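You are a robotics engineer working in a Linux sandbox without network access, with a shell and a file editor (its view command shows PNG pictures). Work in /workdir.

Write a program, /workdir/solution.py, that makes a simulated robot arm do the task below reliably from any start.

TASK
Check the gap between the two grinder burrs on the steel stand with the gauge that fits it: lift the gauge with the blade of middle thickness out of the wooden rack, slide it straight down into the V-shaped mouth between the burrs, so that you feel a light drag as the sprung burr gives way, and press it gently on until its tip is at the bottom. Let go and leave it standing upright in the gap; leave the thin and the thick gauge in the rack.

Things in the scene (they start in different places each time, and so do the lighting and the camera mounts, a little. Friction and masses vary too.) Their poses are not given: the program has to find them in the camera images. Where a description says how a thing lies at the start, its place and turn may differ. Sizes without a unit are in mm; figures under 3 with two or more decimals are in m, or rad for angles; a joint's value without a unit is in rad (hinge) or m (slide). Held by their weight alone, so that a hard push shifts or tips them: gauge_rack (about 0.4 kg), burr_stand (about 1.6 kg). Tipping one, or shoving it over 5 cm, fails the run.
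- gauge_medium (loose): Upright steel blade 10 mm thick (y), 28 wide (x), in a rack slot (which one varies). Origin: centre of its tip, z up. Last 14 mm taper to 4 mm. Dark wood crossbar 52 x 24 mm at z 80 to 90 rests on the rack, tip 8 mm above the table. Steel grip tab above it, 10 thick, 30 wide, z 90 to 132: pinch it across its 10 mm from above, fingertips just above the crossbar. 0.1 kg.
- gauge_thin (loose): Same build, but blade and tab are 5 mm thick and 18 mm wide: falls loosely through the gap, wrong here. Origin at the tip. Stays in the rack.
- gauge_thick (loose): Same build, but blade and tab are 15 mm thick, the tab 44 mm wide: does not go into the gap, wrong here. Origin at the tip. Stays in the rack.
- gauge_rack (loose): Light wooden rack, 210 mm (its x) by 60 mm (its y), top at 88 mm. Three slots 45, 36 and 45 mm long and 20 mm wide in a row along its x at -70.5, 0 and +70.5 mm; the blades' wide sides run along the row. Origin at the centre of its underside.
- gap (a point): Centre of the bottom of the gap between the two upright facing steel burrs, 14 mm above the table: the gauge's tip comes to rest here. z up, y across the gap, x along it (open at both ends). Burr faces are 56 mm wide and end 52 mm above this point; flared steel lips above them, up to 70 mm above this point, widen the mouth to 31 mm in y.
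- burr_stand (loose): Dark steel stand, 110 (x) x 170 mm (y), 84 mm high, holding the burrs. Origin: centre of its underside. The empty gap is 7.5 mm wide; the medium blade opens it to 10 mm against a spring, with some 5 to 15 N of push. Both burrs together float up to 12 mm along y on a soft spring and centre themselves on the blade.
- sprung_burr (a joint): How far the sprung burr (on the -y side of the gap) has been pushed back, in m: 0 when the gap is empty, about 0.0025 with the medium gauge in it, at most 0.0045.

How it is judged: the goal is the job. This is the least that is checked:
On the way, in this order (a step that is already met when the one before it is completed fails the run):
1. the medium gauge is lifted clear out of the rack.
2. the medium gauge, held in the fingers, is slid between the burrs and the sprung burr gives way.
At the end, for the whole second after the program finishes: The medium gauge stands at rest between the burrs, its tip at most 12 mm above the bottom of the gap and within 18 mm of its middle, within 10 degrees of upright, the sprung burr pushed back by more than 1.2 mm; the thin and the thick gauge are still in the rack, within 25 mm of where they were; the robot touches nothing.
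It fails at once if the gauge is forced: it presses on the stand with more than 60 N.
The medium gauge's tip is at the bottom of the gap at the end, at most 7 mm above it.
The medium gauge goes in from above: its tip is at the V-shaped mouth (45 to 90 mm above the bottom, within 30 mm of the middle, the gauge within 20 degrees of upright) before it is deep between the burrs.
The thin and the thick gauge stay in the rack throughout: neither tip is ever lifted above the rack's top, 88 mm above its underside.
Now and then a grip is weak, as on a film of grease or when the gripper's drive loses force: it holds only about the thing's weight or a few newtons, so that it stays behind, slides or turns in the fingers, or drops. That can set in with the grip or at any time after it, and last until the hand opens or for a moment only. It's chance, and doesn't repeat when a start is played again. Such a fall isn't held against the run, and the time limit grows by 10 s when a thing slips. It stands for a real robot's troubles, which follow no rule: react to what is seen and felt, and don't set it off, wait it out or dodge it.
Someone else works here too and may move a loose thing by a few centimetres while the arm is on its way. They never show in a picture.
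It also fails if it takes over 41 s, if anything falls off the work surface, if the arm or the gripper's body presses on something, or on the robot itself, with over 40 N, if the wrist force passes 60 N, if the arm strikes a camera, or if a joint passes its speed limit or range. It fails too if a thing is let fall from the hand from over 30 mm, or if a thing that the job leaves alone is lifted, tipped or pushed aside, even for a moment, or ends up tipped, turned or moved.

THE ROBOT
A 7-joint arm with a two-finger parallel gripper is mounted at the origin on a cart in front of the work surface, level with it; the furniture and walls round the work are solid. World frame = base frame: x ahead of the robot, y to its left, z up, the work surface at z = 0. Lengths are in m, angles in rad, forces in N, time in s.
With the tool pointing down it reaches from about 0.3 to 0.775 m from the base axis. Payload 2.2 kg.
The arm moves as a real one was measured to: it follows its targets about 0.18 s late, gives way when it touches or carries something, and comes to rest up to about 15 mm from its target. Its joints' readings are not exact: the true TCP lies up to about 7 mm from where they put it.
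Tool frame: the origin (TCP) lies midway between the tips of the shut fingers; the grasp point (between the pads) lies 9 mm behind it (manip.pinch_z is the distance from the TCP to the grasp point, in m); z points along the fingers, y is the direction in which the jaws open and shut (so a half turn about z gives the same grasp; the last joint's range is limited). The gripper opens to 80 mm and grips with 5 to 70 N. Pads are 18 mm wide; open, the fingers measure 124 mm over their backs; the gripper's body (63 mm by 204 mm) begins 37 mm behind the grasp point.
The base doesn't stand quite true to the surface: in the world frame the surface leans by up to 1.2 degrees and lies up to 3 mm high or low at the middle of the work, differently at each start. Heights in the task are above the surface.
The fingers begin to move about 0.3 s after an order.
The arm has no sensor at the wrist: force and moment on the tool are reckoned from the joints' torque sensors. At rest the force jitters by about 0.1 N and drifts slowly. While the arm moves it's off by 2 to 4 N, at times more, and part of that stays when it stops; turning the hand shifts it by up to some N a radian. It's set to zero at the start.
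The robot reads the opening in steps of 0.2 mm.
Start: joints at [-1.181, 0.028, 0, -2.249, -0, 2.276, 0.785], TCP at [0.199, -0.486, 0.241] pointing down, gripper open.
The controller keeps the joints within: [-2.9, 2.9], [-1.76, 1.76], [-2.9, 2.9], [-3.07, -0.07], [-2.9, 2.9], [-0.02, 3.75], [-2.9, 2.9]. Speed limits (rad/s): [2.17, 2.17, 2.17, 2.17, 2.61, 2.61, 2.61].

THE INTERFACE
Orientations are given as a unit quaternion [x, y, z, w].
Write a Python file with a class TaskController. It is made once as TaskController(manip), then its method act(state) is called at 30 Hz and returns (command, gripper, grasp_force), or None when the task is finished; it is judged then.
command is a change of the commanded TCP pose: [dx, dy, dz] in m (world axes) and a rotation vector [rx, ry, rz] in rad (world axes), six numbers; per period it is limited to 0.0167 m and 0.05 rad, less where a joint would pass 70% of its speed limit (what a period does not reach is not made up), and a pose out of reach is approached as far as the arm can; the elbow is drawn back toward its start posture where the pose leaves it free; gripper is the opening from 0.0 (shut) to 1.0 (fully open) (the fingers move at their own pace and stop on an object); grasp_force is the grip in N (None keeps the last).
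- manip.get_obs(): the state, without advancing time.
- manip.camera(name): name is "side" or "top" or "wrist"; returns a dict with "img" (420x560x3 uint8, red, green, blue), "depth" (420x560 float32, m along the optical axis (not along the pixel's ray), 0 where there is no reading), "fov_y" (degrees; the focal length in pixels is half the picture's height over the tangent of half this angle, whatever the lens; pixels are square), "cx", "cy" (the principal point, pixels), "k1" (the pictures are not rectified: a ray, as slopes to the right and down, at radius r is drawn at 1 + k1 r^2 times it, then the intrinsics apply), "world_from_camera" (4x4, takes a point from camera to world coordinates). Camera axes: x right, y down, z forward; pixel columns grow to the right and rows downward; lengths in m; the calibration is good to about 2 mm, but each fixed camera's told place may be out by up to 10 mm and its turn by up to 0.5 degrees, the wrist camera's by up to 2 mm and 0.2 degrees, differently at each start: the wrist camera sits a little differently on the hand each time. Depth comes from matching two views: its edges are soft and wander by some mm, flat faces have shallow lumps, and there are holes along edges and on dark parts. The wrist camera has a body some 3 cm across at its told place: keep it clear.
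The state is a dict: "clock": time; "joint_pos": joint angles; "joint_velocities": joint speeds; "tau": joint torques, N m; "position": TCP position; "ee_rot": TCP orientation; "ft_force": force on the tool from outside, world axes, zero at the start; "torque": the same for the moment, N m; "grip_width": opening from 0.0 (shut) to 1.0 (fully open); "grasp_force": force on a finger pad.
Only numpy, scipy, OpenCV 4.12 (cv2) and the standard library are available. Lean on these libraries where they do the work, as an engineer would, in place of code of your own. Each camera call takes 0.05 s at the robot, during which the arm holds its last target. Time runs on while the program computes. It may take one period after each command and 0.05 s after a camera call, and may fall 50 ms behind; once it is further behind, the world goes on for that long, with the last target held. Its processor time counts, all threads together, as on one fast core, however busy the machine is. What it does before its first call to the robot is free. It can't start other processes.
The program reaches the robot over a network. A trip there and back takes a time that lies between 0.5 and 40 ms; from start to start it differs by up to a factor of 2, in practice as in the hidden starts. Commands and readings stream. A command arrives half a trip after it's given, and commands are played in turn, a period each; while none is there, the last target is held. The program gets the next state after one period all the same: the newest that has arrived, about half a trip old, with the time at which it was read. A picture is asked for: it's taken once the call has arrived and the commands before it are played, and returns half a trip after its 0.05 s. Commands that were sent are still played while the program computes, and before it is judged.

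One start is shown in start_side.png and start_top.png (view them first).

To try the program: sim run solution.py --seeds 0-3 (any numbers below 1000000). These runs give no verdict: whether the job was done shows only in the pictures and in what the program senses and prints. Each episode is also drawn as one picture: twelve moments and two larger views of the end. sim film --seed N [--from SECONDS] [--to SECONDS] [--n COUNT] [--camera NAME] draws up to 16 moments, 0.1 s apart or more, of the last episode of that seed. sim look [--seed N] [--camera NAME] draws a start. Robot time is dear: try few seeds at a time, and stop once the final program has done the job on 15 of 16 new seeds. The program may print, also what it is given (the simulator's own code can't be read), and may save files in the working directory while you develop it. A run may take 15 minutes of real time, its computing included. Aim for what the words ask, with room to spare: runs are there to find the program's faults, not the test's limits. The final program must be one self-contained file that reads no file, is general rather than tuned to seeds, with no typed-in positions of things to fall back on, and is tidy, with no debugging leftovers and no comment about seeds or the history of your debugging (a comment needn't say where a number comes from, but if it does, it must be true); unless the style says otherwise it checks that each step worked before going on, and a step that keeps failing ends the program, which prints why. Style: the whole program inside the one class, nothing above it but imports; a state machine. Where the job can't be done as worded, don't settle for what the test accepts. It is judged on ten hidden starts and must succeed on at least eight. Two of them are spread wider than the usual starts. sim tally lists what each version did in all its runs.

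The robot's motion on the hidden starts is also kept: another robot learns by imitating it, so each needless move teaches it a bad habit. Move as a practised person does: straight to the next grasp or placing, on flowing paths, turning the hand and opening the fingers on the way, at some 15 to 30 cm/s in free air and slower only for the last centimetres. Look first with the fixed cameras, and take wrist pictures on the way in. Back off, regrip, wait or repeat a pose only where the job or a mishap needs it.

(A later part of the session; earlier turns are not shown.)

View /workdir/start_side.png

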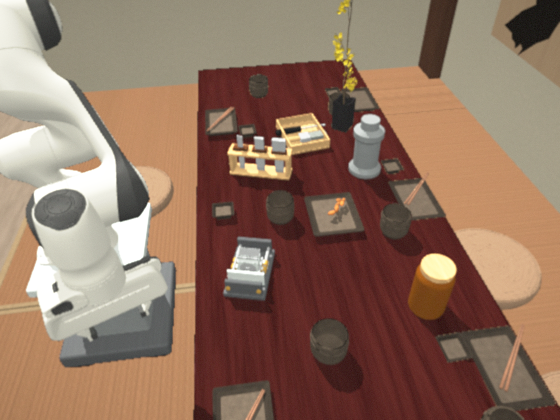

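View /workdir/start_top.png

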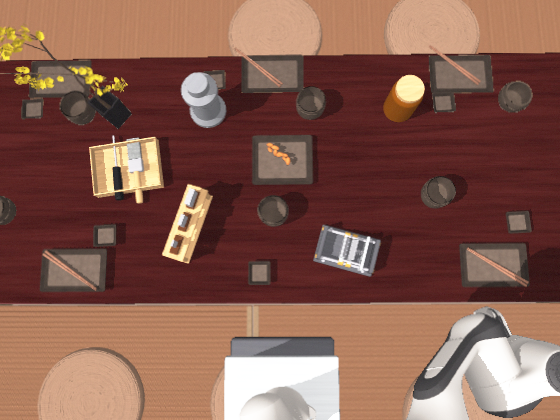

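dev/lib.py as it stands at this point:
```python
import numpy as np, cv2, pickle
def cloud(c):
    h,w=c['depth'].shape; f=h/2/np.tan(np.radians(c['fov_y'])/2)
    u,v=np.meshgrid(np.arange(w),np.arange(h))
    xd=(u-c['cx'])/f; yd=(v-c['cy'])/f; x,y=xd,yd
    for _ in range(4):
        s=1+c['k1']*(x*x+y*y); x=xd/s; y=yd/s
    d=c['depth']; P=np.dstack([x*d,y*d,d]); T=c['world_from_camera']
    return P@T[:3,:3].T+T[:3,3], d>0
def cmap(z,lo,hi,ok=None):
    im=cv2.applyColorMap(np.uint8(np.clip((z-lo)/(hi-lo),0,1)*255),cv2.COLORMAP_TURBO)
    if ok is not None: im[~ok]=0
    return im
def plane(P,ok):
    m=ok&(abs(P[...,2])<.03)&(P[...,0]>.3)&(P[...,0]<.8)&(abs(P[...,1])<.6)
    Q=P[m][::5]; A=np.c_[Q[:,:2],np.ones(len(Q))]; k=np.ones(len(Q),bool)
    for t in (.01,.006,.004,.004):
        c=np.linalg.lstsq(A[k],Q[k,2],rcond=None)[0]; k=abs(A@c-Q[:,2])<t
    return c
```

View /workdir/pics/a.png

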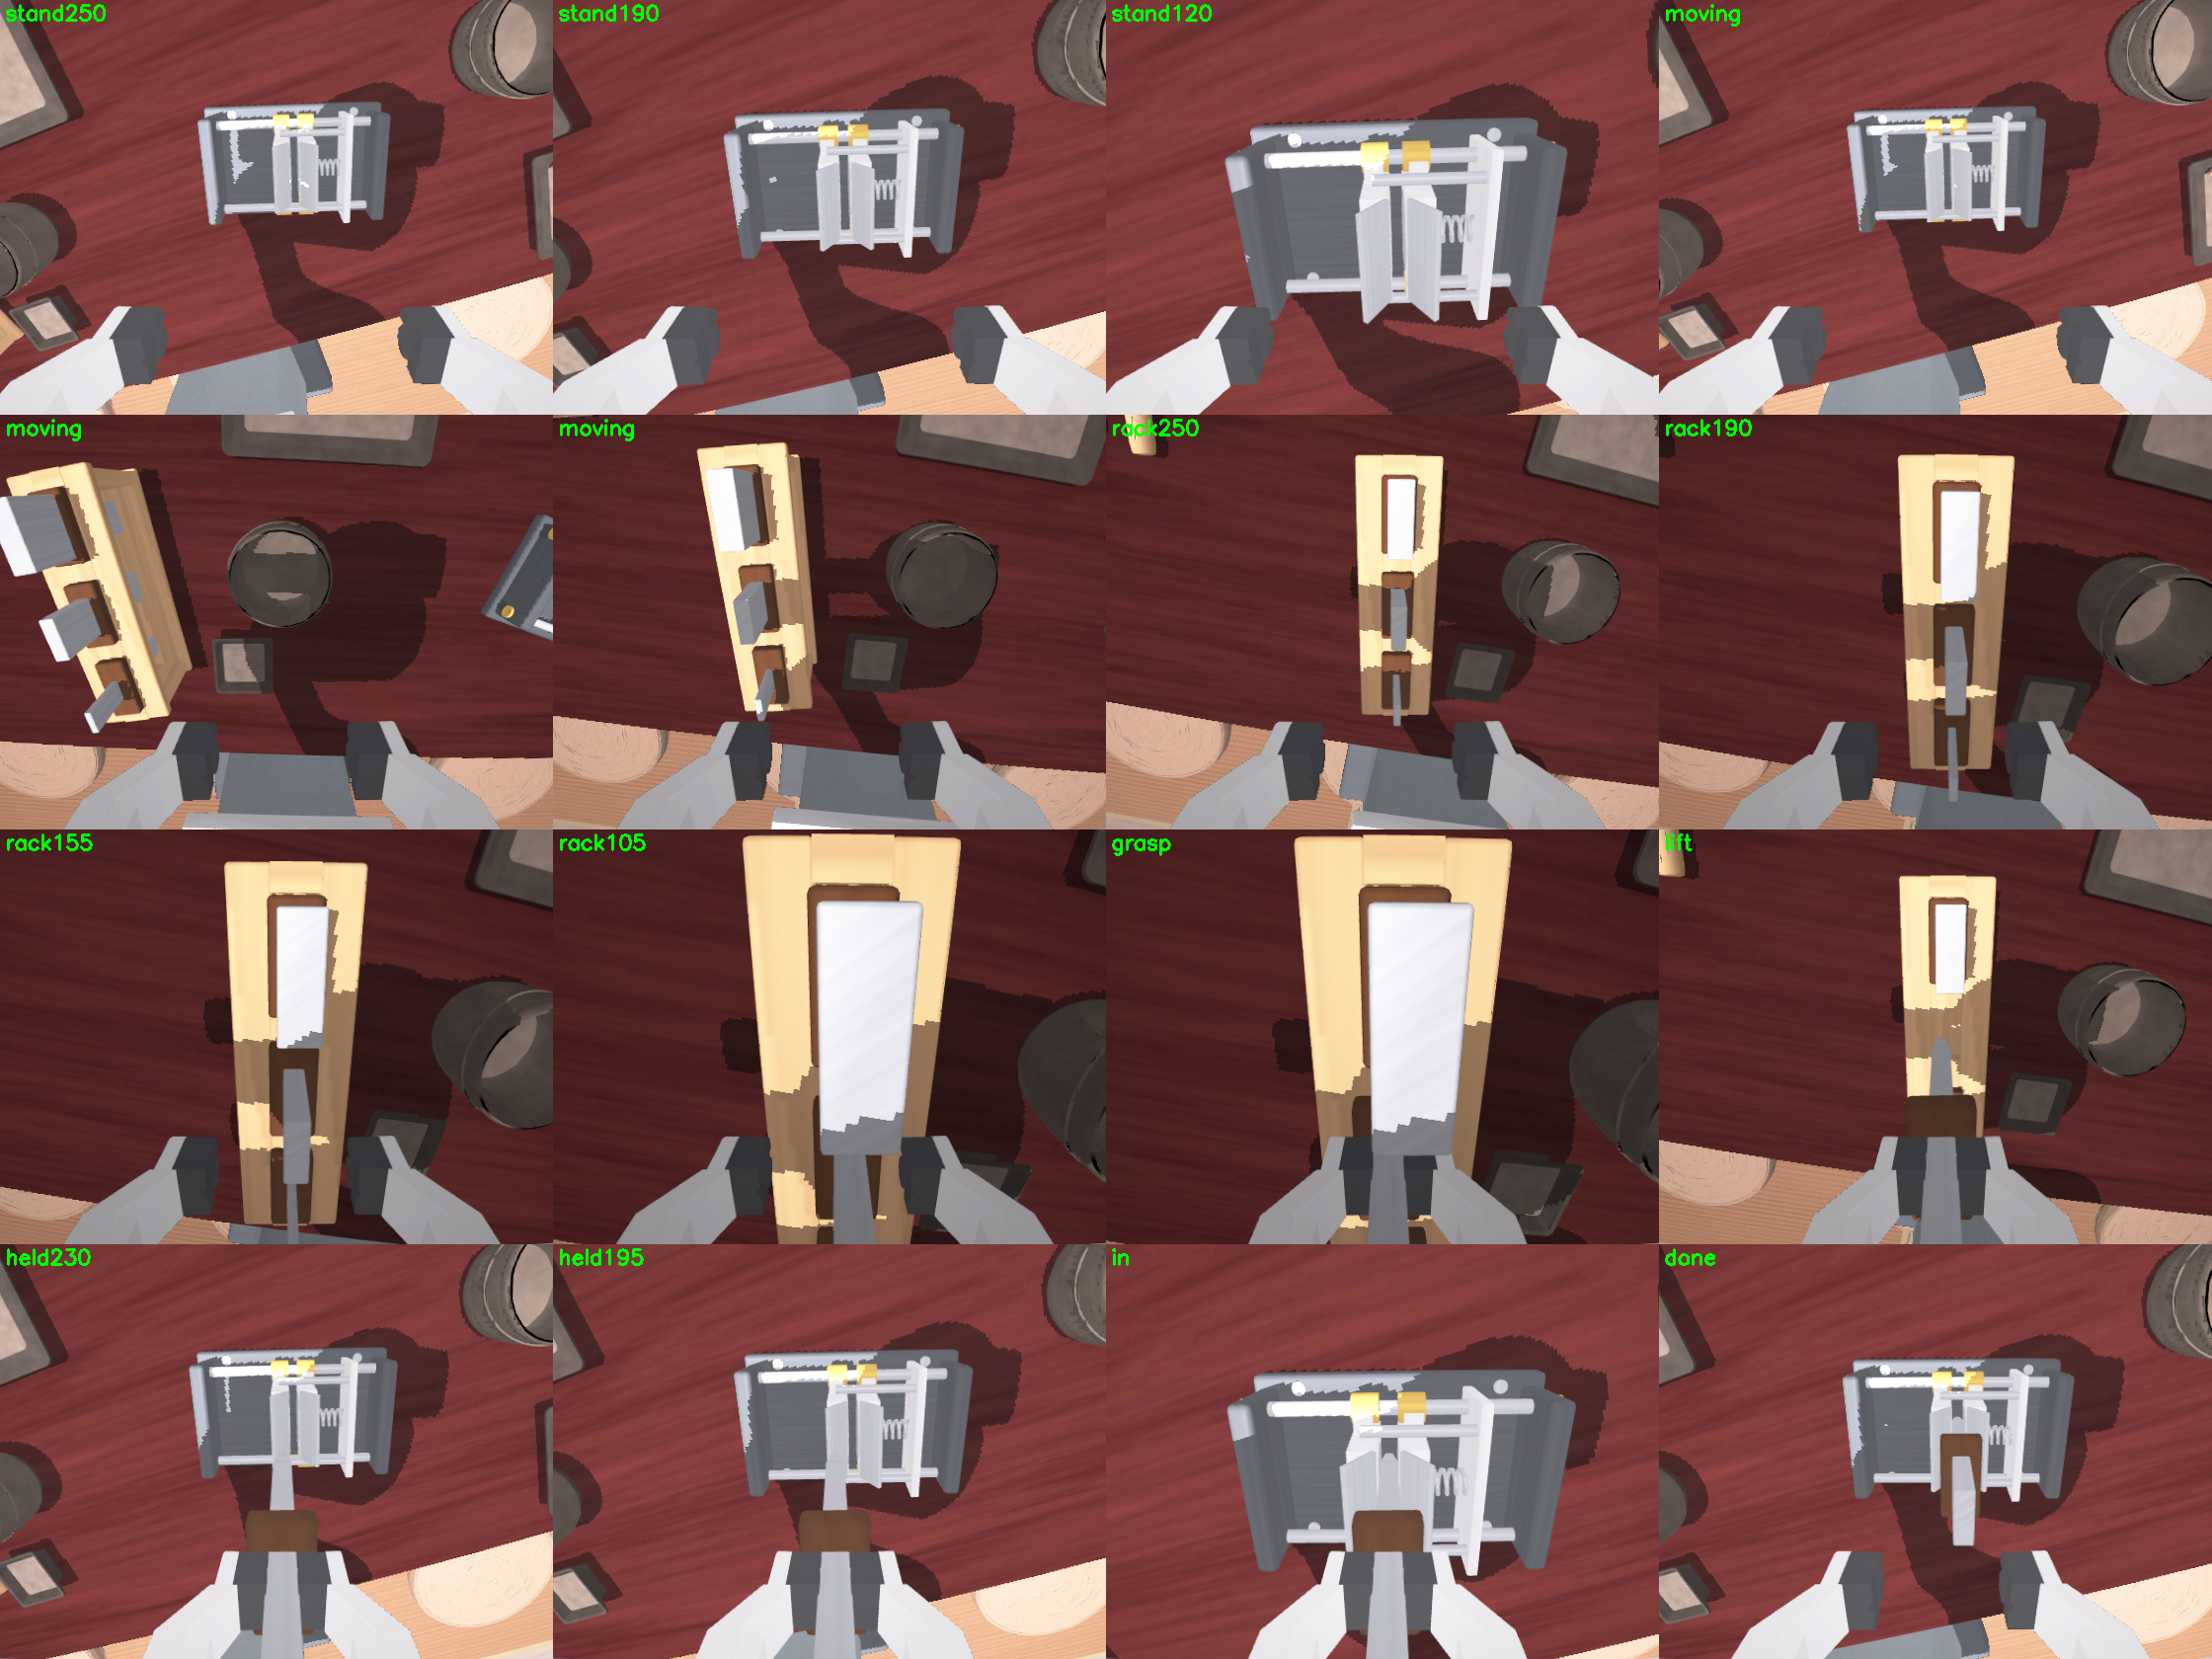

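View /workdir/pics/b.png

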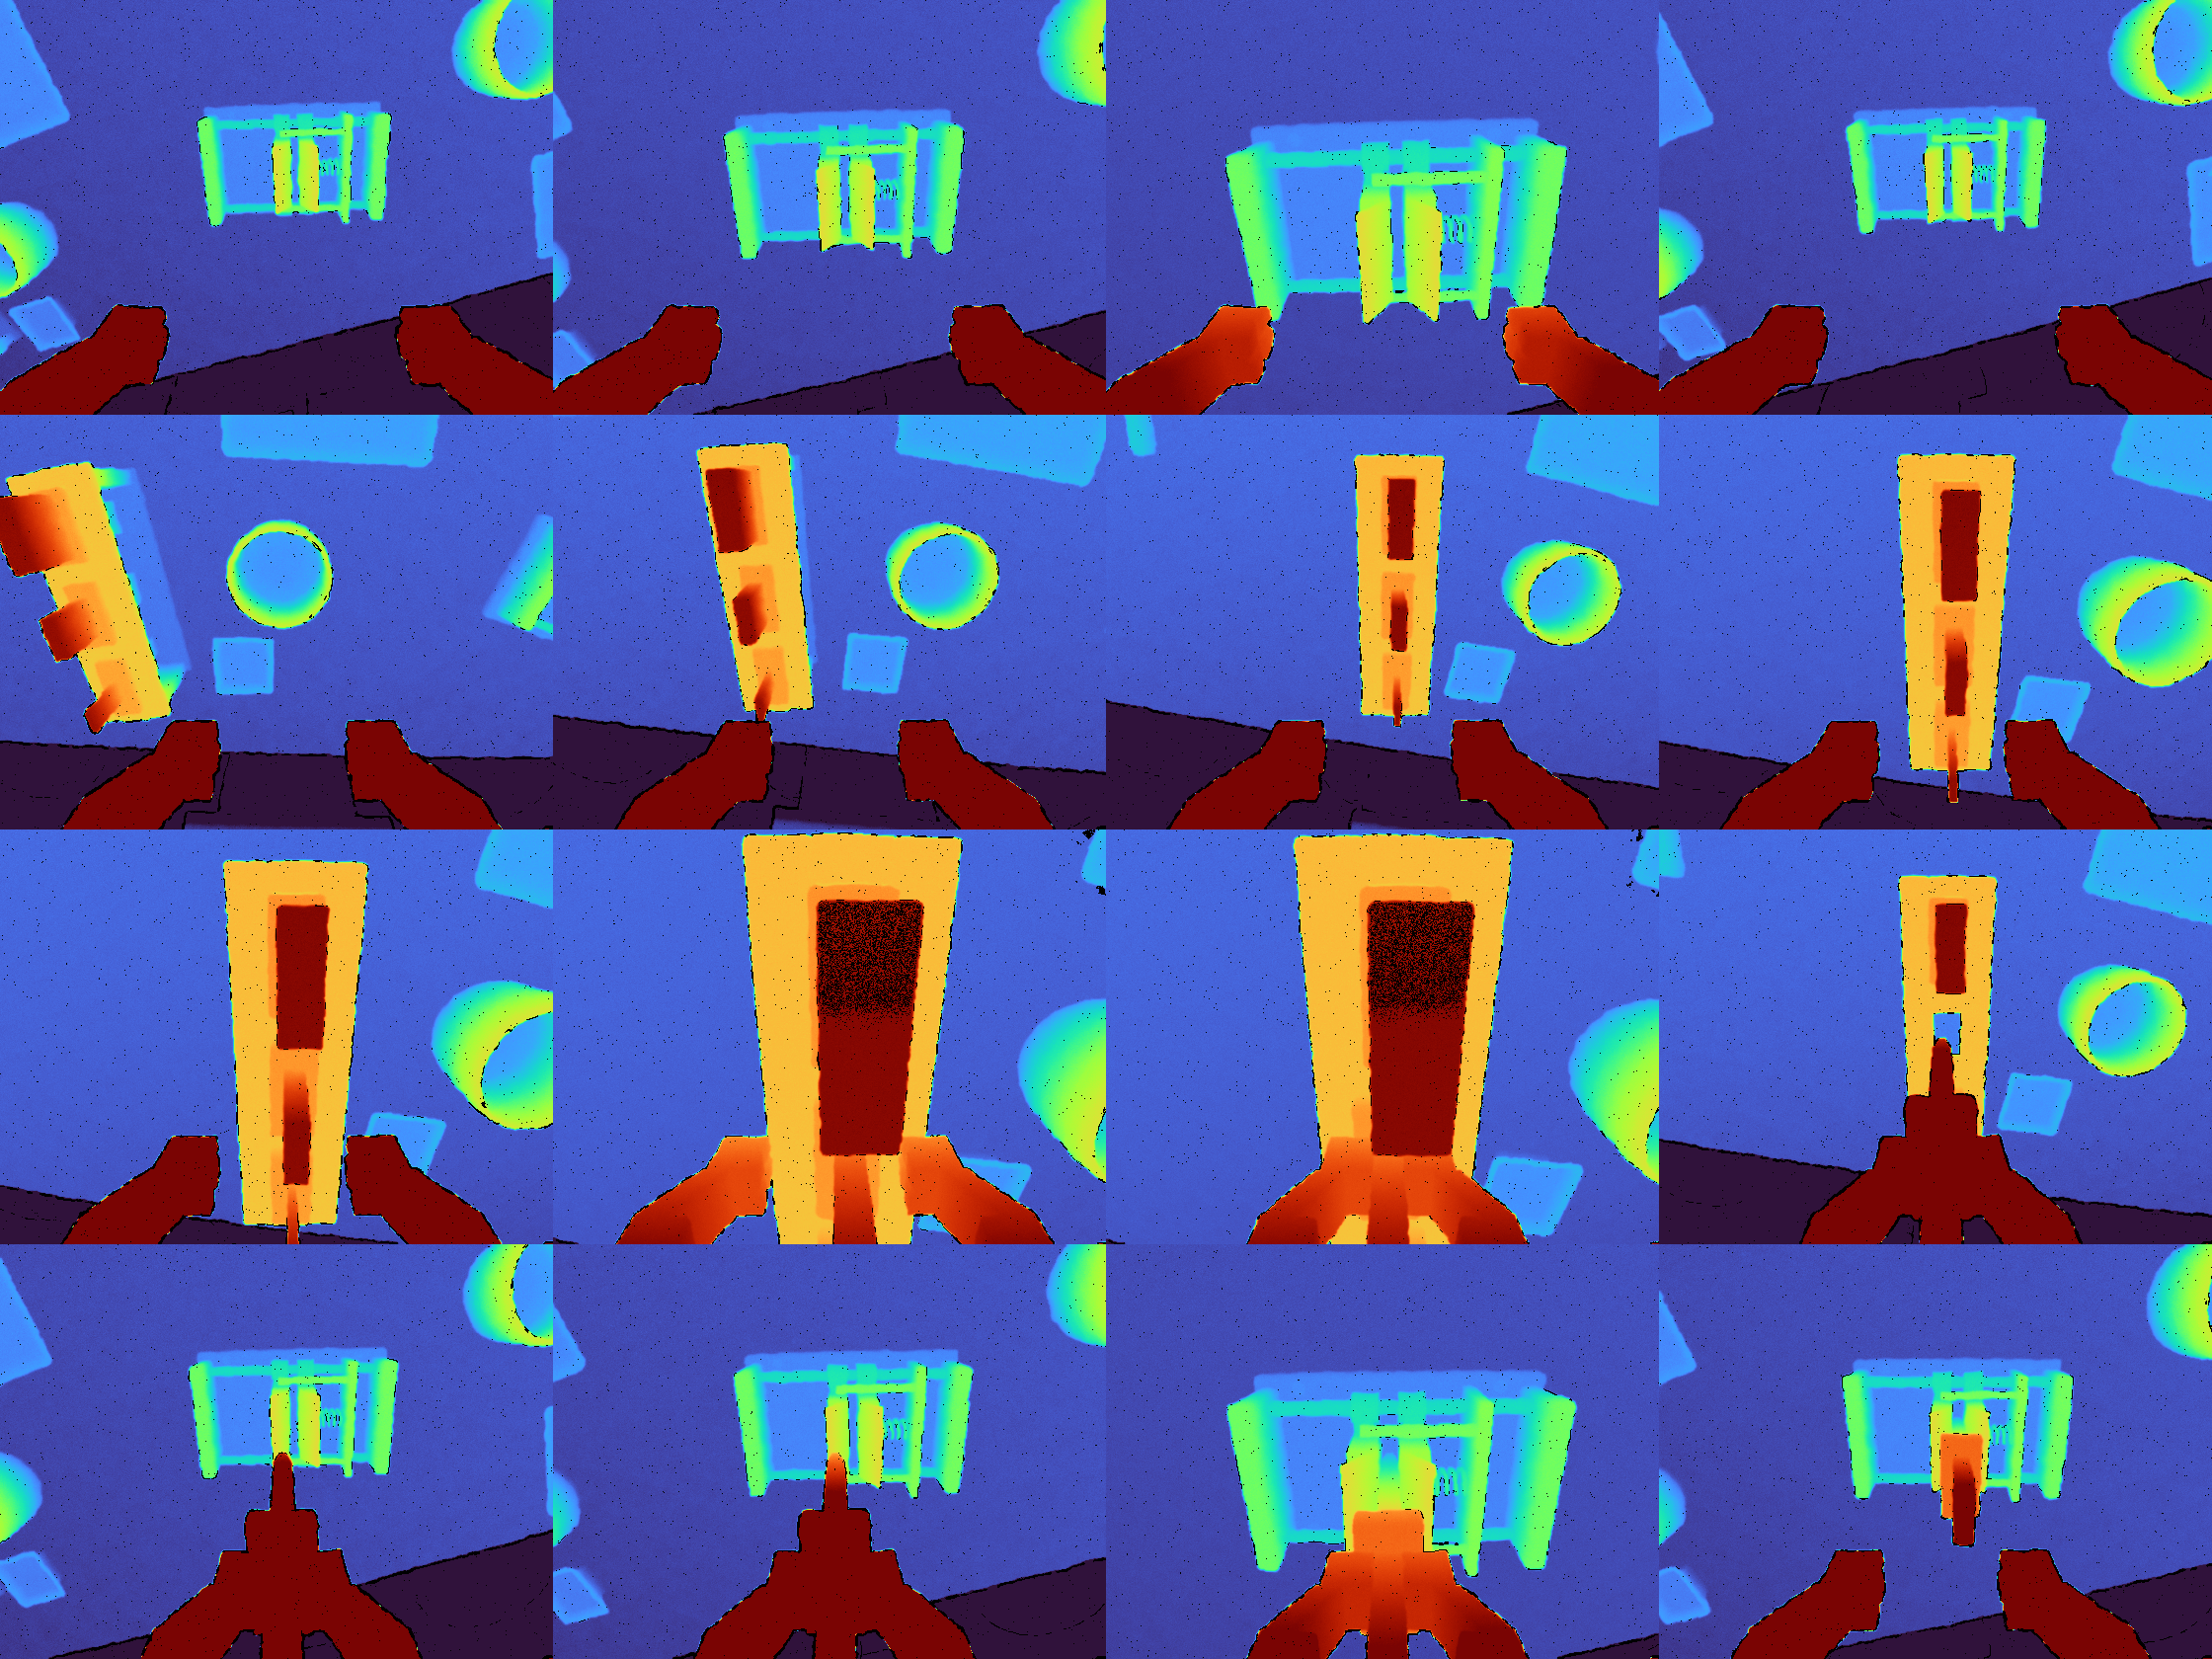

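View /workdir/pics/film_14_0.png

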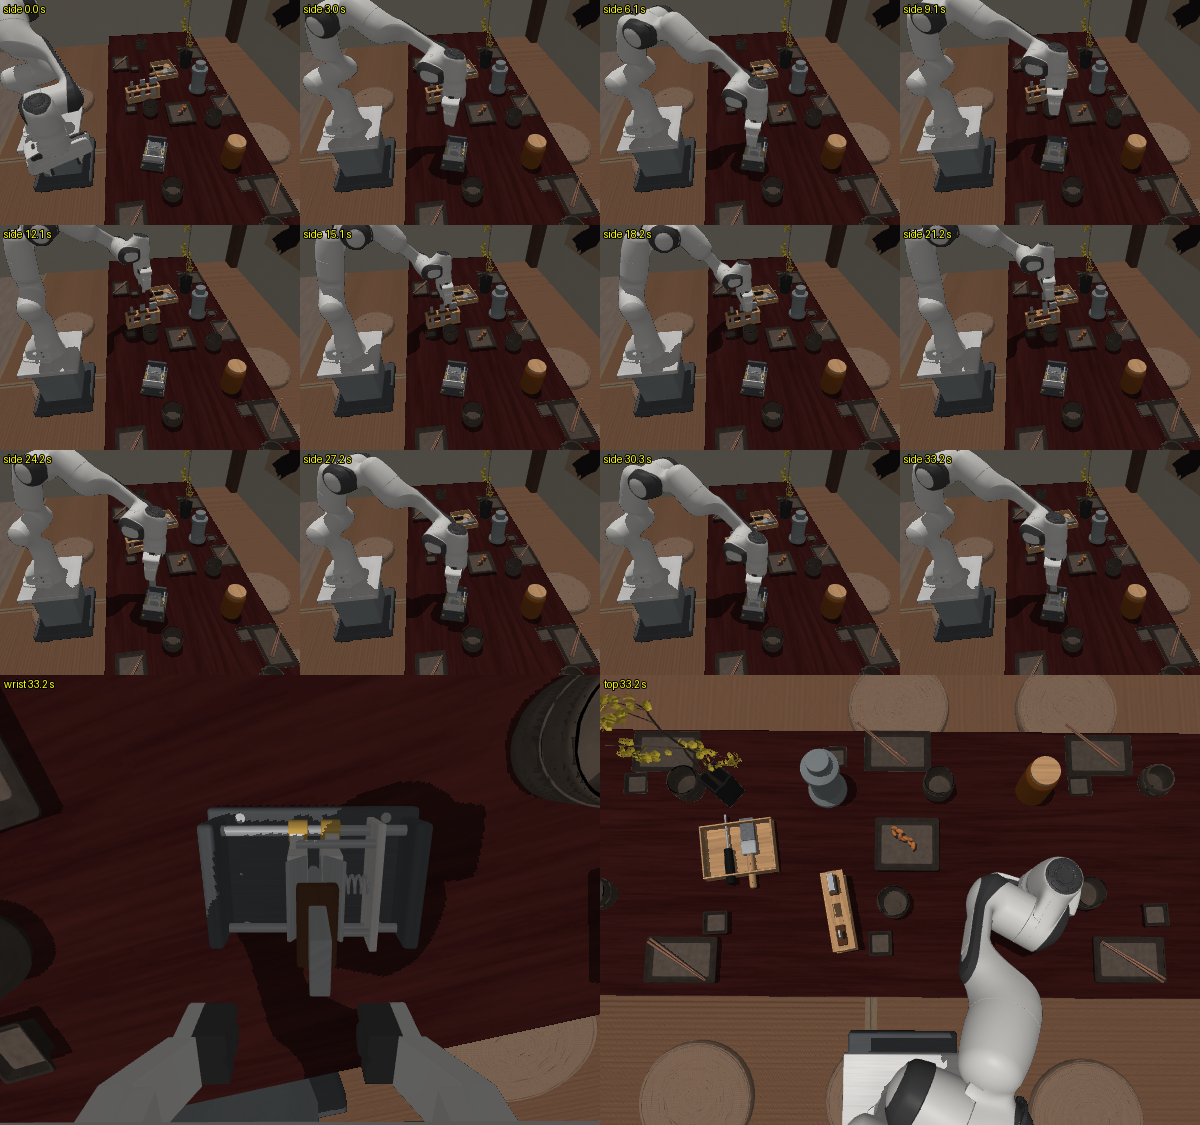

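```bash
cd /workdir; python3 - <<'E'
import sys; sys.path.insert(0,'dev')
from lib import *
from scipy.spatial.transform import Rotation as R
log,pics=pickle.load(open('data/explore.pkl','rb'))
def views(Q,lims,S=4):
    out=[]
    for a,b,c in ((1,0,2),(1,2,0),(0,2,1)):
        W=int((lims[a][1]-lims[a][0])*S);H=int((lims[b][1]-lims[b][0])*S)
        im=np.zeros((H,W,3),np.uint8)
        for t in range(-200,200,10):
            cv2.line(im,(int((t-lims[a][0])*S),0),(int((t-lims[a][0])*S),H),(50,50,50) if t%50 else (110,110,110))
            cv2.line(im,(0,int((lims[b][1]-t)*S)),(W,int((lims[b][1]-t)*S)),(50,50,50) if t%50 else (110,110,110))
        k=np.all([(Q[:,i]>lims[i][0])&(Q[:,i]<lims[i][1]) for i in range(3)],0); q=Q[k]; q=q[np.argsort(q[:,c])]
        col=cmap(q[:,c][None],*lims[c])[0]
        im[np.clip(((lims[b][1]-q[:,b])*S).astype(int),0,H-1),np.clip(((q[:,a]-lims[a][0])*S).astype(int),0,W-1)]=col
        out.append(im)
    W=max(i.shape[1] for i in out)
    return np.vstack([np.pad(i,((0,8),(0,W-i.shape[1]),(0,0))) for i in out])
res=[]
for i in (1,2):
    P,ok=cloud(pics[i][1]); c=plane(P,ok); print(c)
    Q=P[ok]; Q[:,2]-=Q[:,:2]@c[:2]+c[2]; Q*=1000
    k=(Q[:,2]>40)&(Q[:,2]<65)&(np.hypot(Q[:,0]-538,Q[:,1]+285)<110)
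    r=cv2.minAreaRect(np.float32(Q[k,:2])); print(r)
    Q[:,:2]-=r[0]; Q=R.from_euler('z',-(r[2]-90),degrees=True).apply(Q)
    res.append(views(Q,[(-65,65),(-100,100),(-5,95)]))
cv2.imwrite('pics/a.png',np.hstack(res))
d=pickle.load(open('data/s2.pkl','rb'))
P,ok=cloud(d['top']); c=plane(P,ok); h=P[...,2]-P[...,:2]@c[:2]-c[2]
n,l=cv2.connectedComponents((ok&(h>.045)&(P[...,0]>.3)).astype(np.uint8))
for i in range(1,n):
    k=l==i
    if k.sum()>30: print(k.sum(),np.round(P[k][:,:2].min(0),3),np.round(P[k][:,:2].max(0),3),round(np.percentile(h[k],98),3))
k=ok&(abs(h)<.005); print(np.percentile(P[k][:,0],[.5,99.5]))
for i in (7,15):
    P,ok=cloud(pics[i][1]); c=plane(P,ok); h=(P[...,2]-P[...,:2]@c[:2]-c[2])[ok]*1000
    hh,e=np.histogram(h,np.arange(80,152)); print([(int(a),int(b)) for a,b in zip(e,hh) if b>200])
E
```

View /workdir/pics/a.png

```text
[ 0.0065411  -0.00732544 -0.0028328 ]
((529.1123046875, -290.03326416015625), (172.61497497558594, 106.45320892333984), 72.93859100341797)
[ 0.00730065 -0.00579633 -0.00292205]
((530.501953125, -281.51190185546875), (191.47531127929688, 107.2023696899414), 73.81641387939453)
69 [0.862 0.543] [1.07  0.791] 0.479
43 [0.873 0.614] [0.9   0.661] 0.313
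242 [0.861 0.456] [0.976 0.603] 0.287
1296 [0.836 0.171] [0.977 0.295] 0.202
1106 [ 0.841 -0.413] [ 0.937 -0.312] 0.152
453 [ 0.856 -0.748] [ 0.946 -0.652] 0.073
53 [0.866 0.636] [0.885 0.682] 0.285
92 [0.863 0.588] [0.944 0.69 ] 0.264
1199 [0.829 0.416] [0.939 0.663] 0.209
266 [ 0.847 -0.134] [ 0.938 -0.048] 0.067
1516 [0.54  0.192] [0.755 0.287] 0.137
300 [ 0.567 -0.514] [ 0.652 -0.423] 0.069
65 [ 0.561 -0.007] [0.612 0.068] 0.056
38 [0.557 0.784] [0.595 0.792] 0.056
60 [ 0.528 -0.011] [0.55 0.06] 0.062
119 [ 0.381 -0.268] [ 0.465 -0.238] 0.061
530 [ 0.353 -0.391] [ 0.446 -0.303] 0.079
137 [ 0.343 -0.413] [ 0.432 -0.383] 0.059
[0.01466036 1.05639265]
[(86, 1652), (87, 8775), (88, 6944), (89, 983), (94, 208), (95, 239), (96, 547), (97, 1904), (98, 1281), (99, 228), (138, 514), (139, 2548), (140, 1702)]
[(82, 298), (83, 206), (111, 366), (112, 897), (113, 313)]
```

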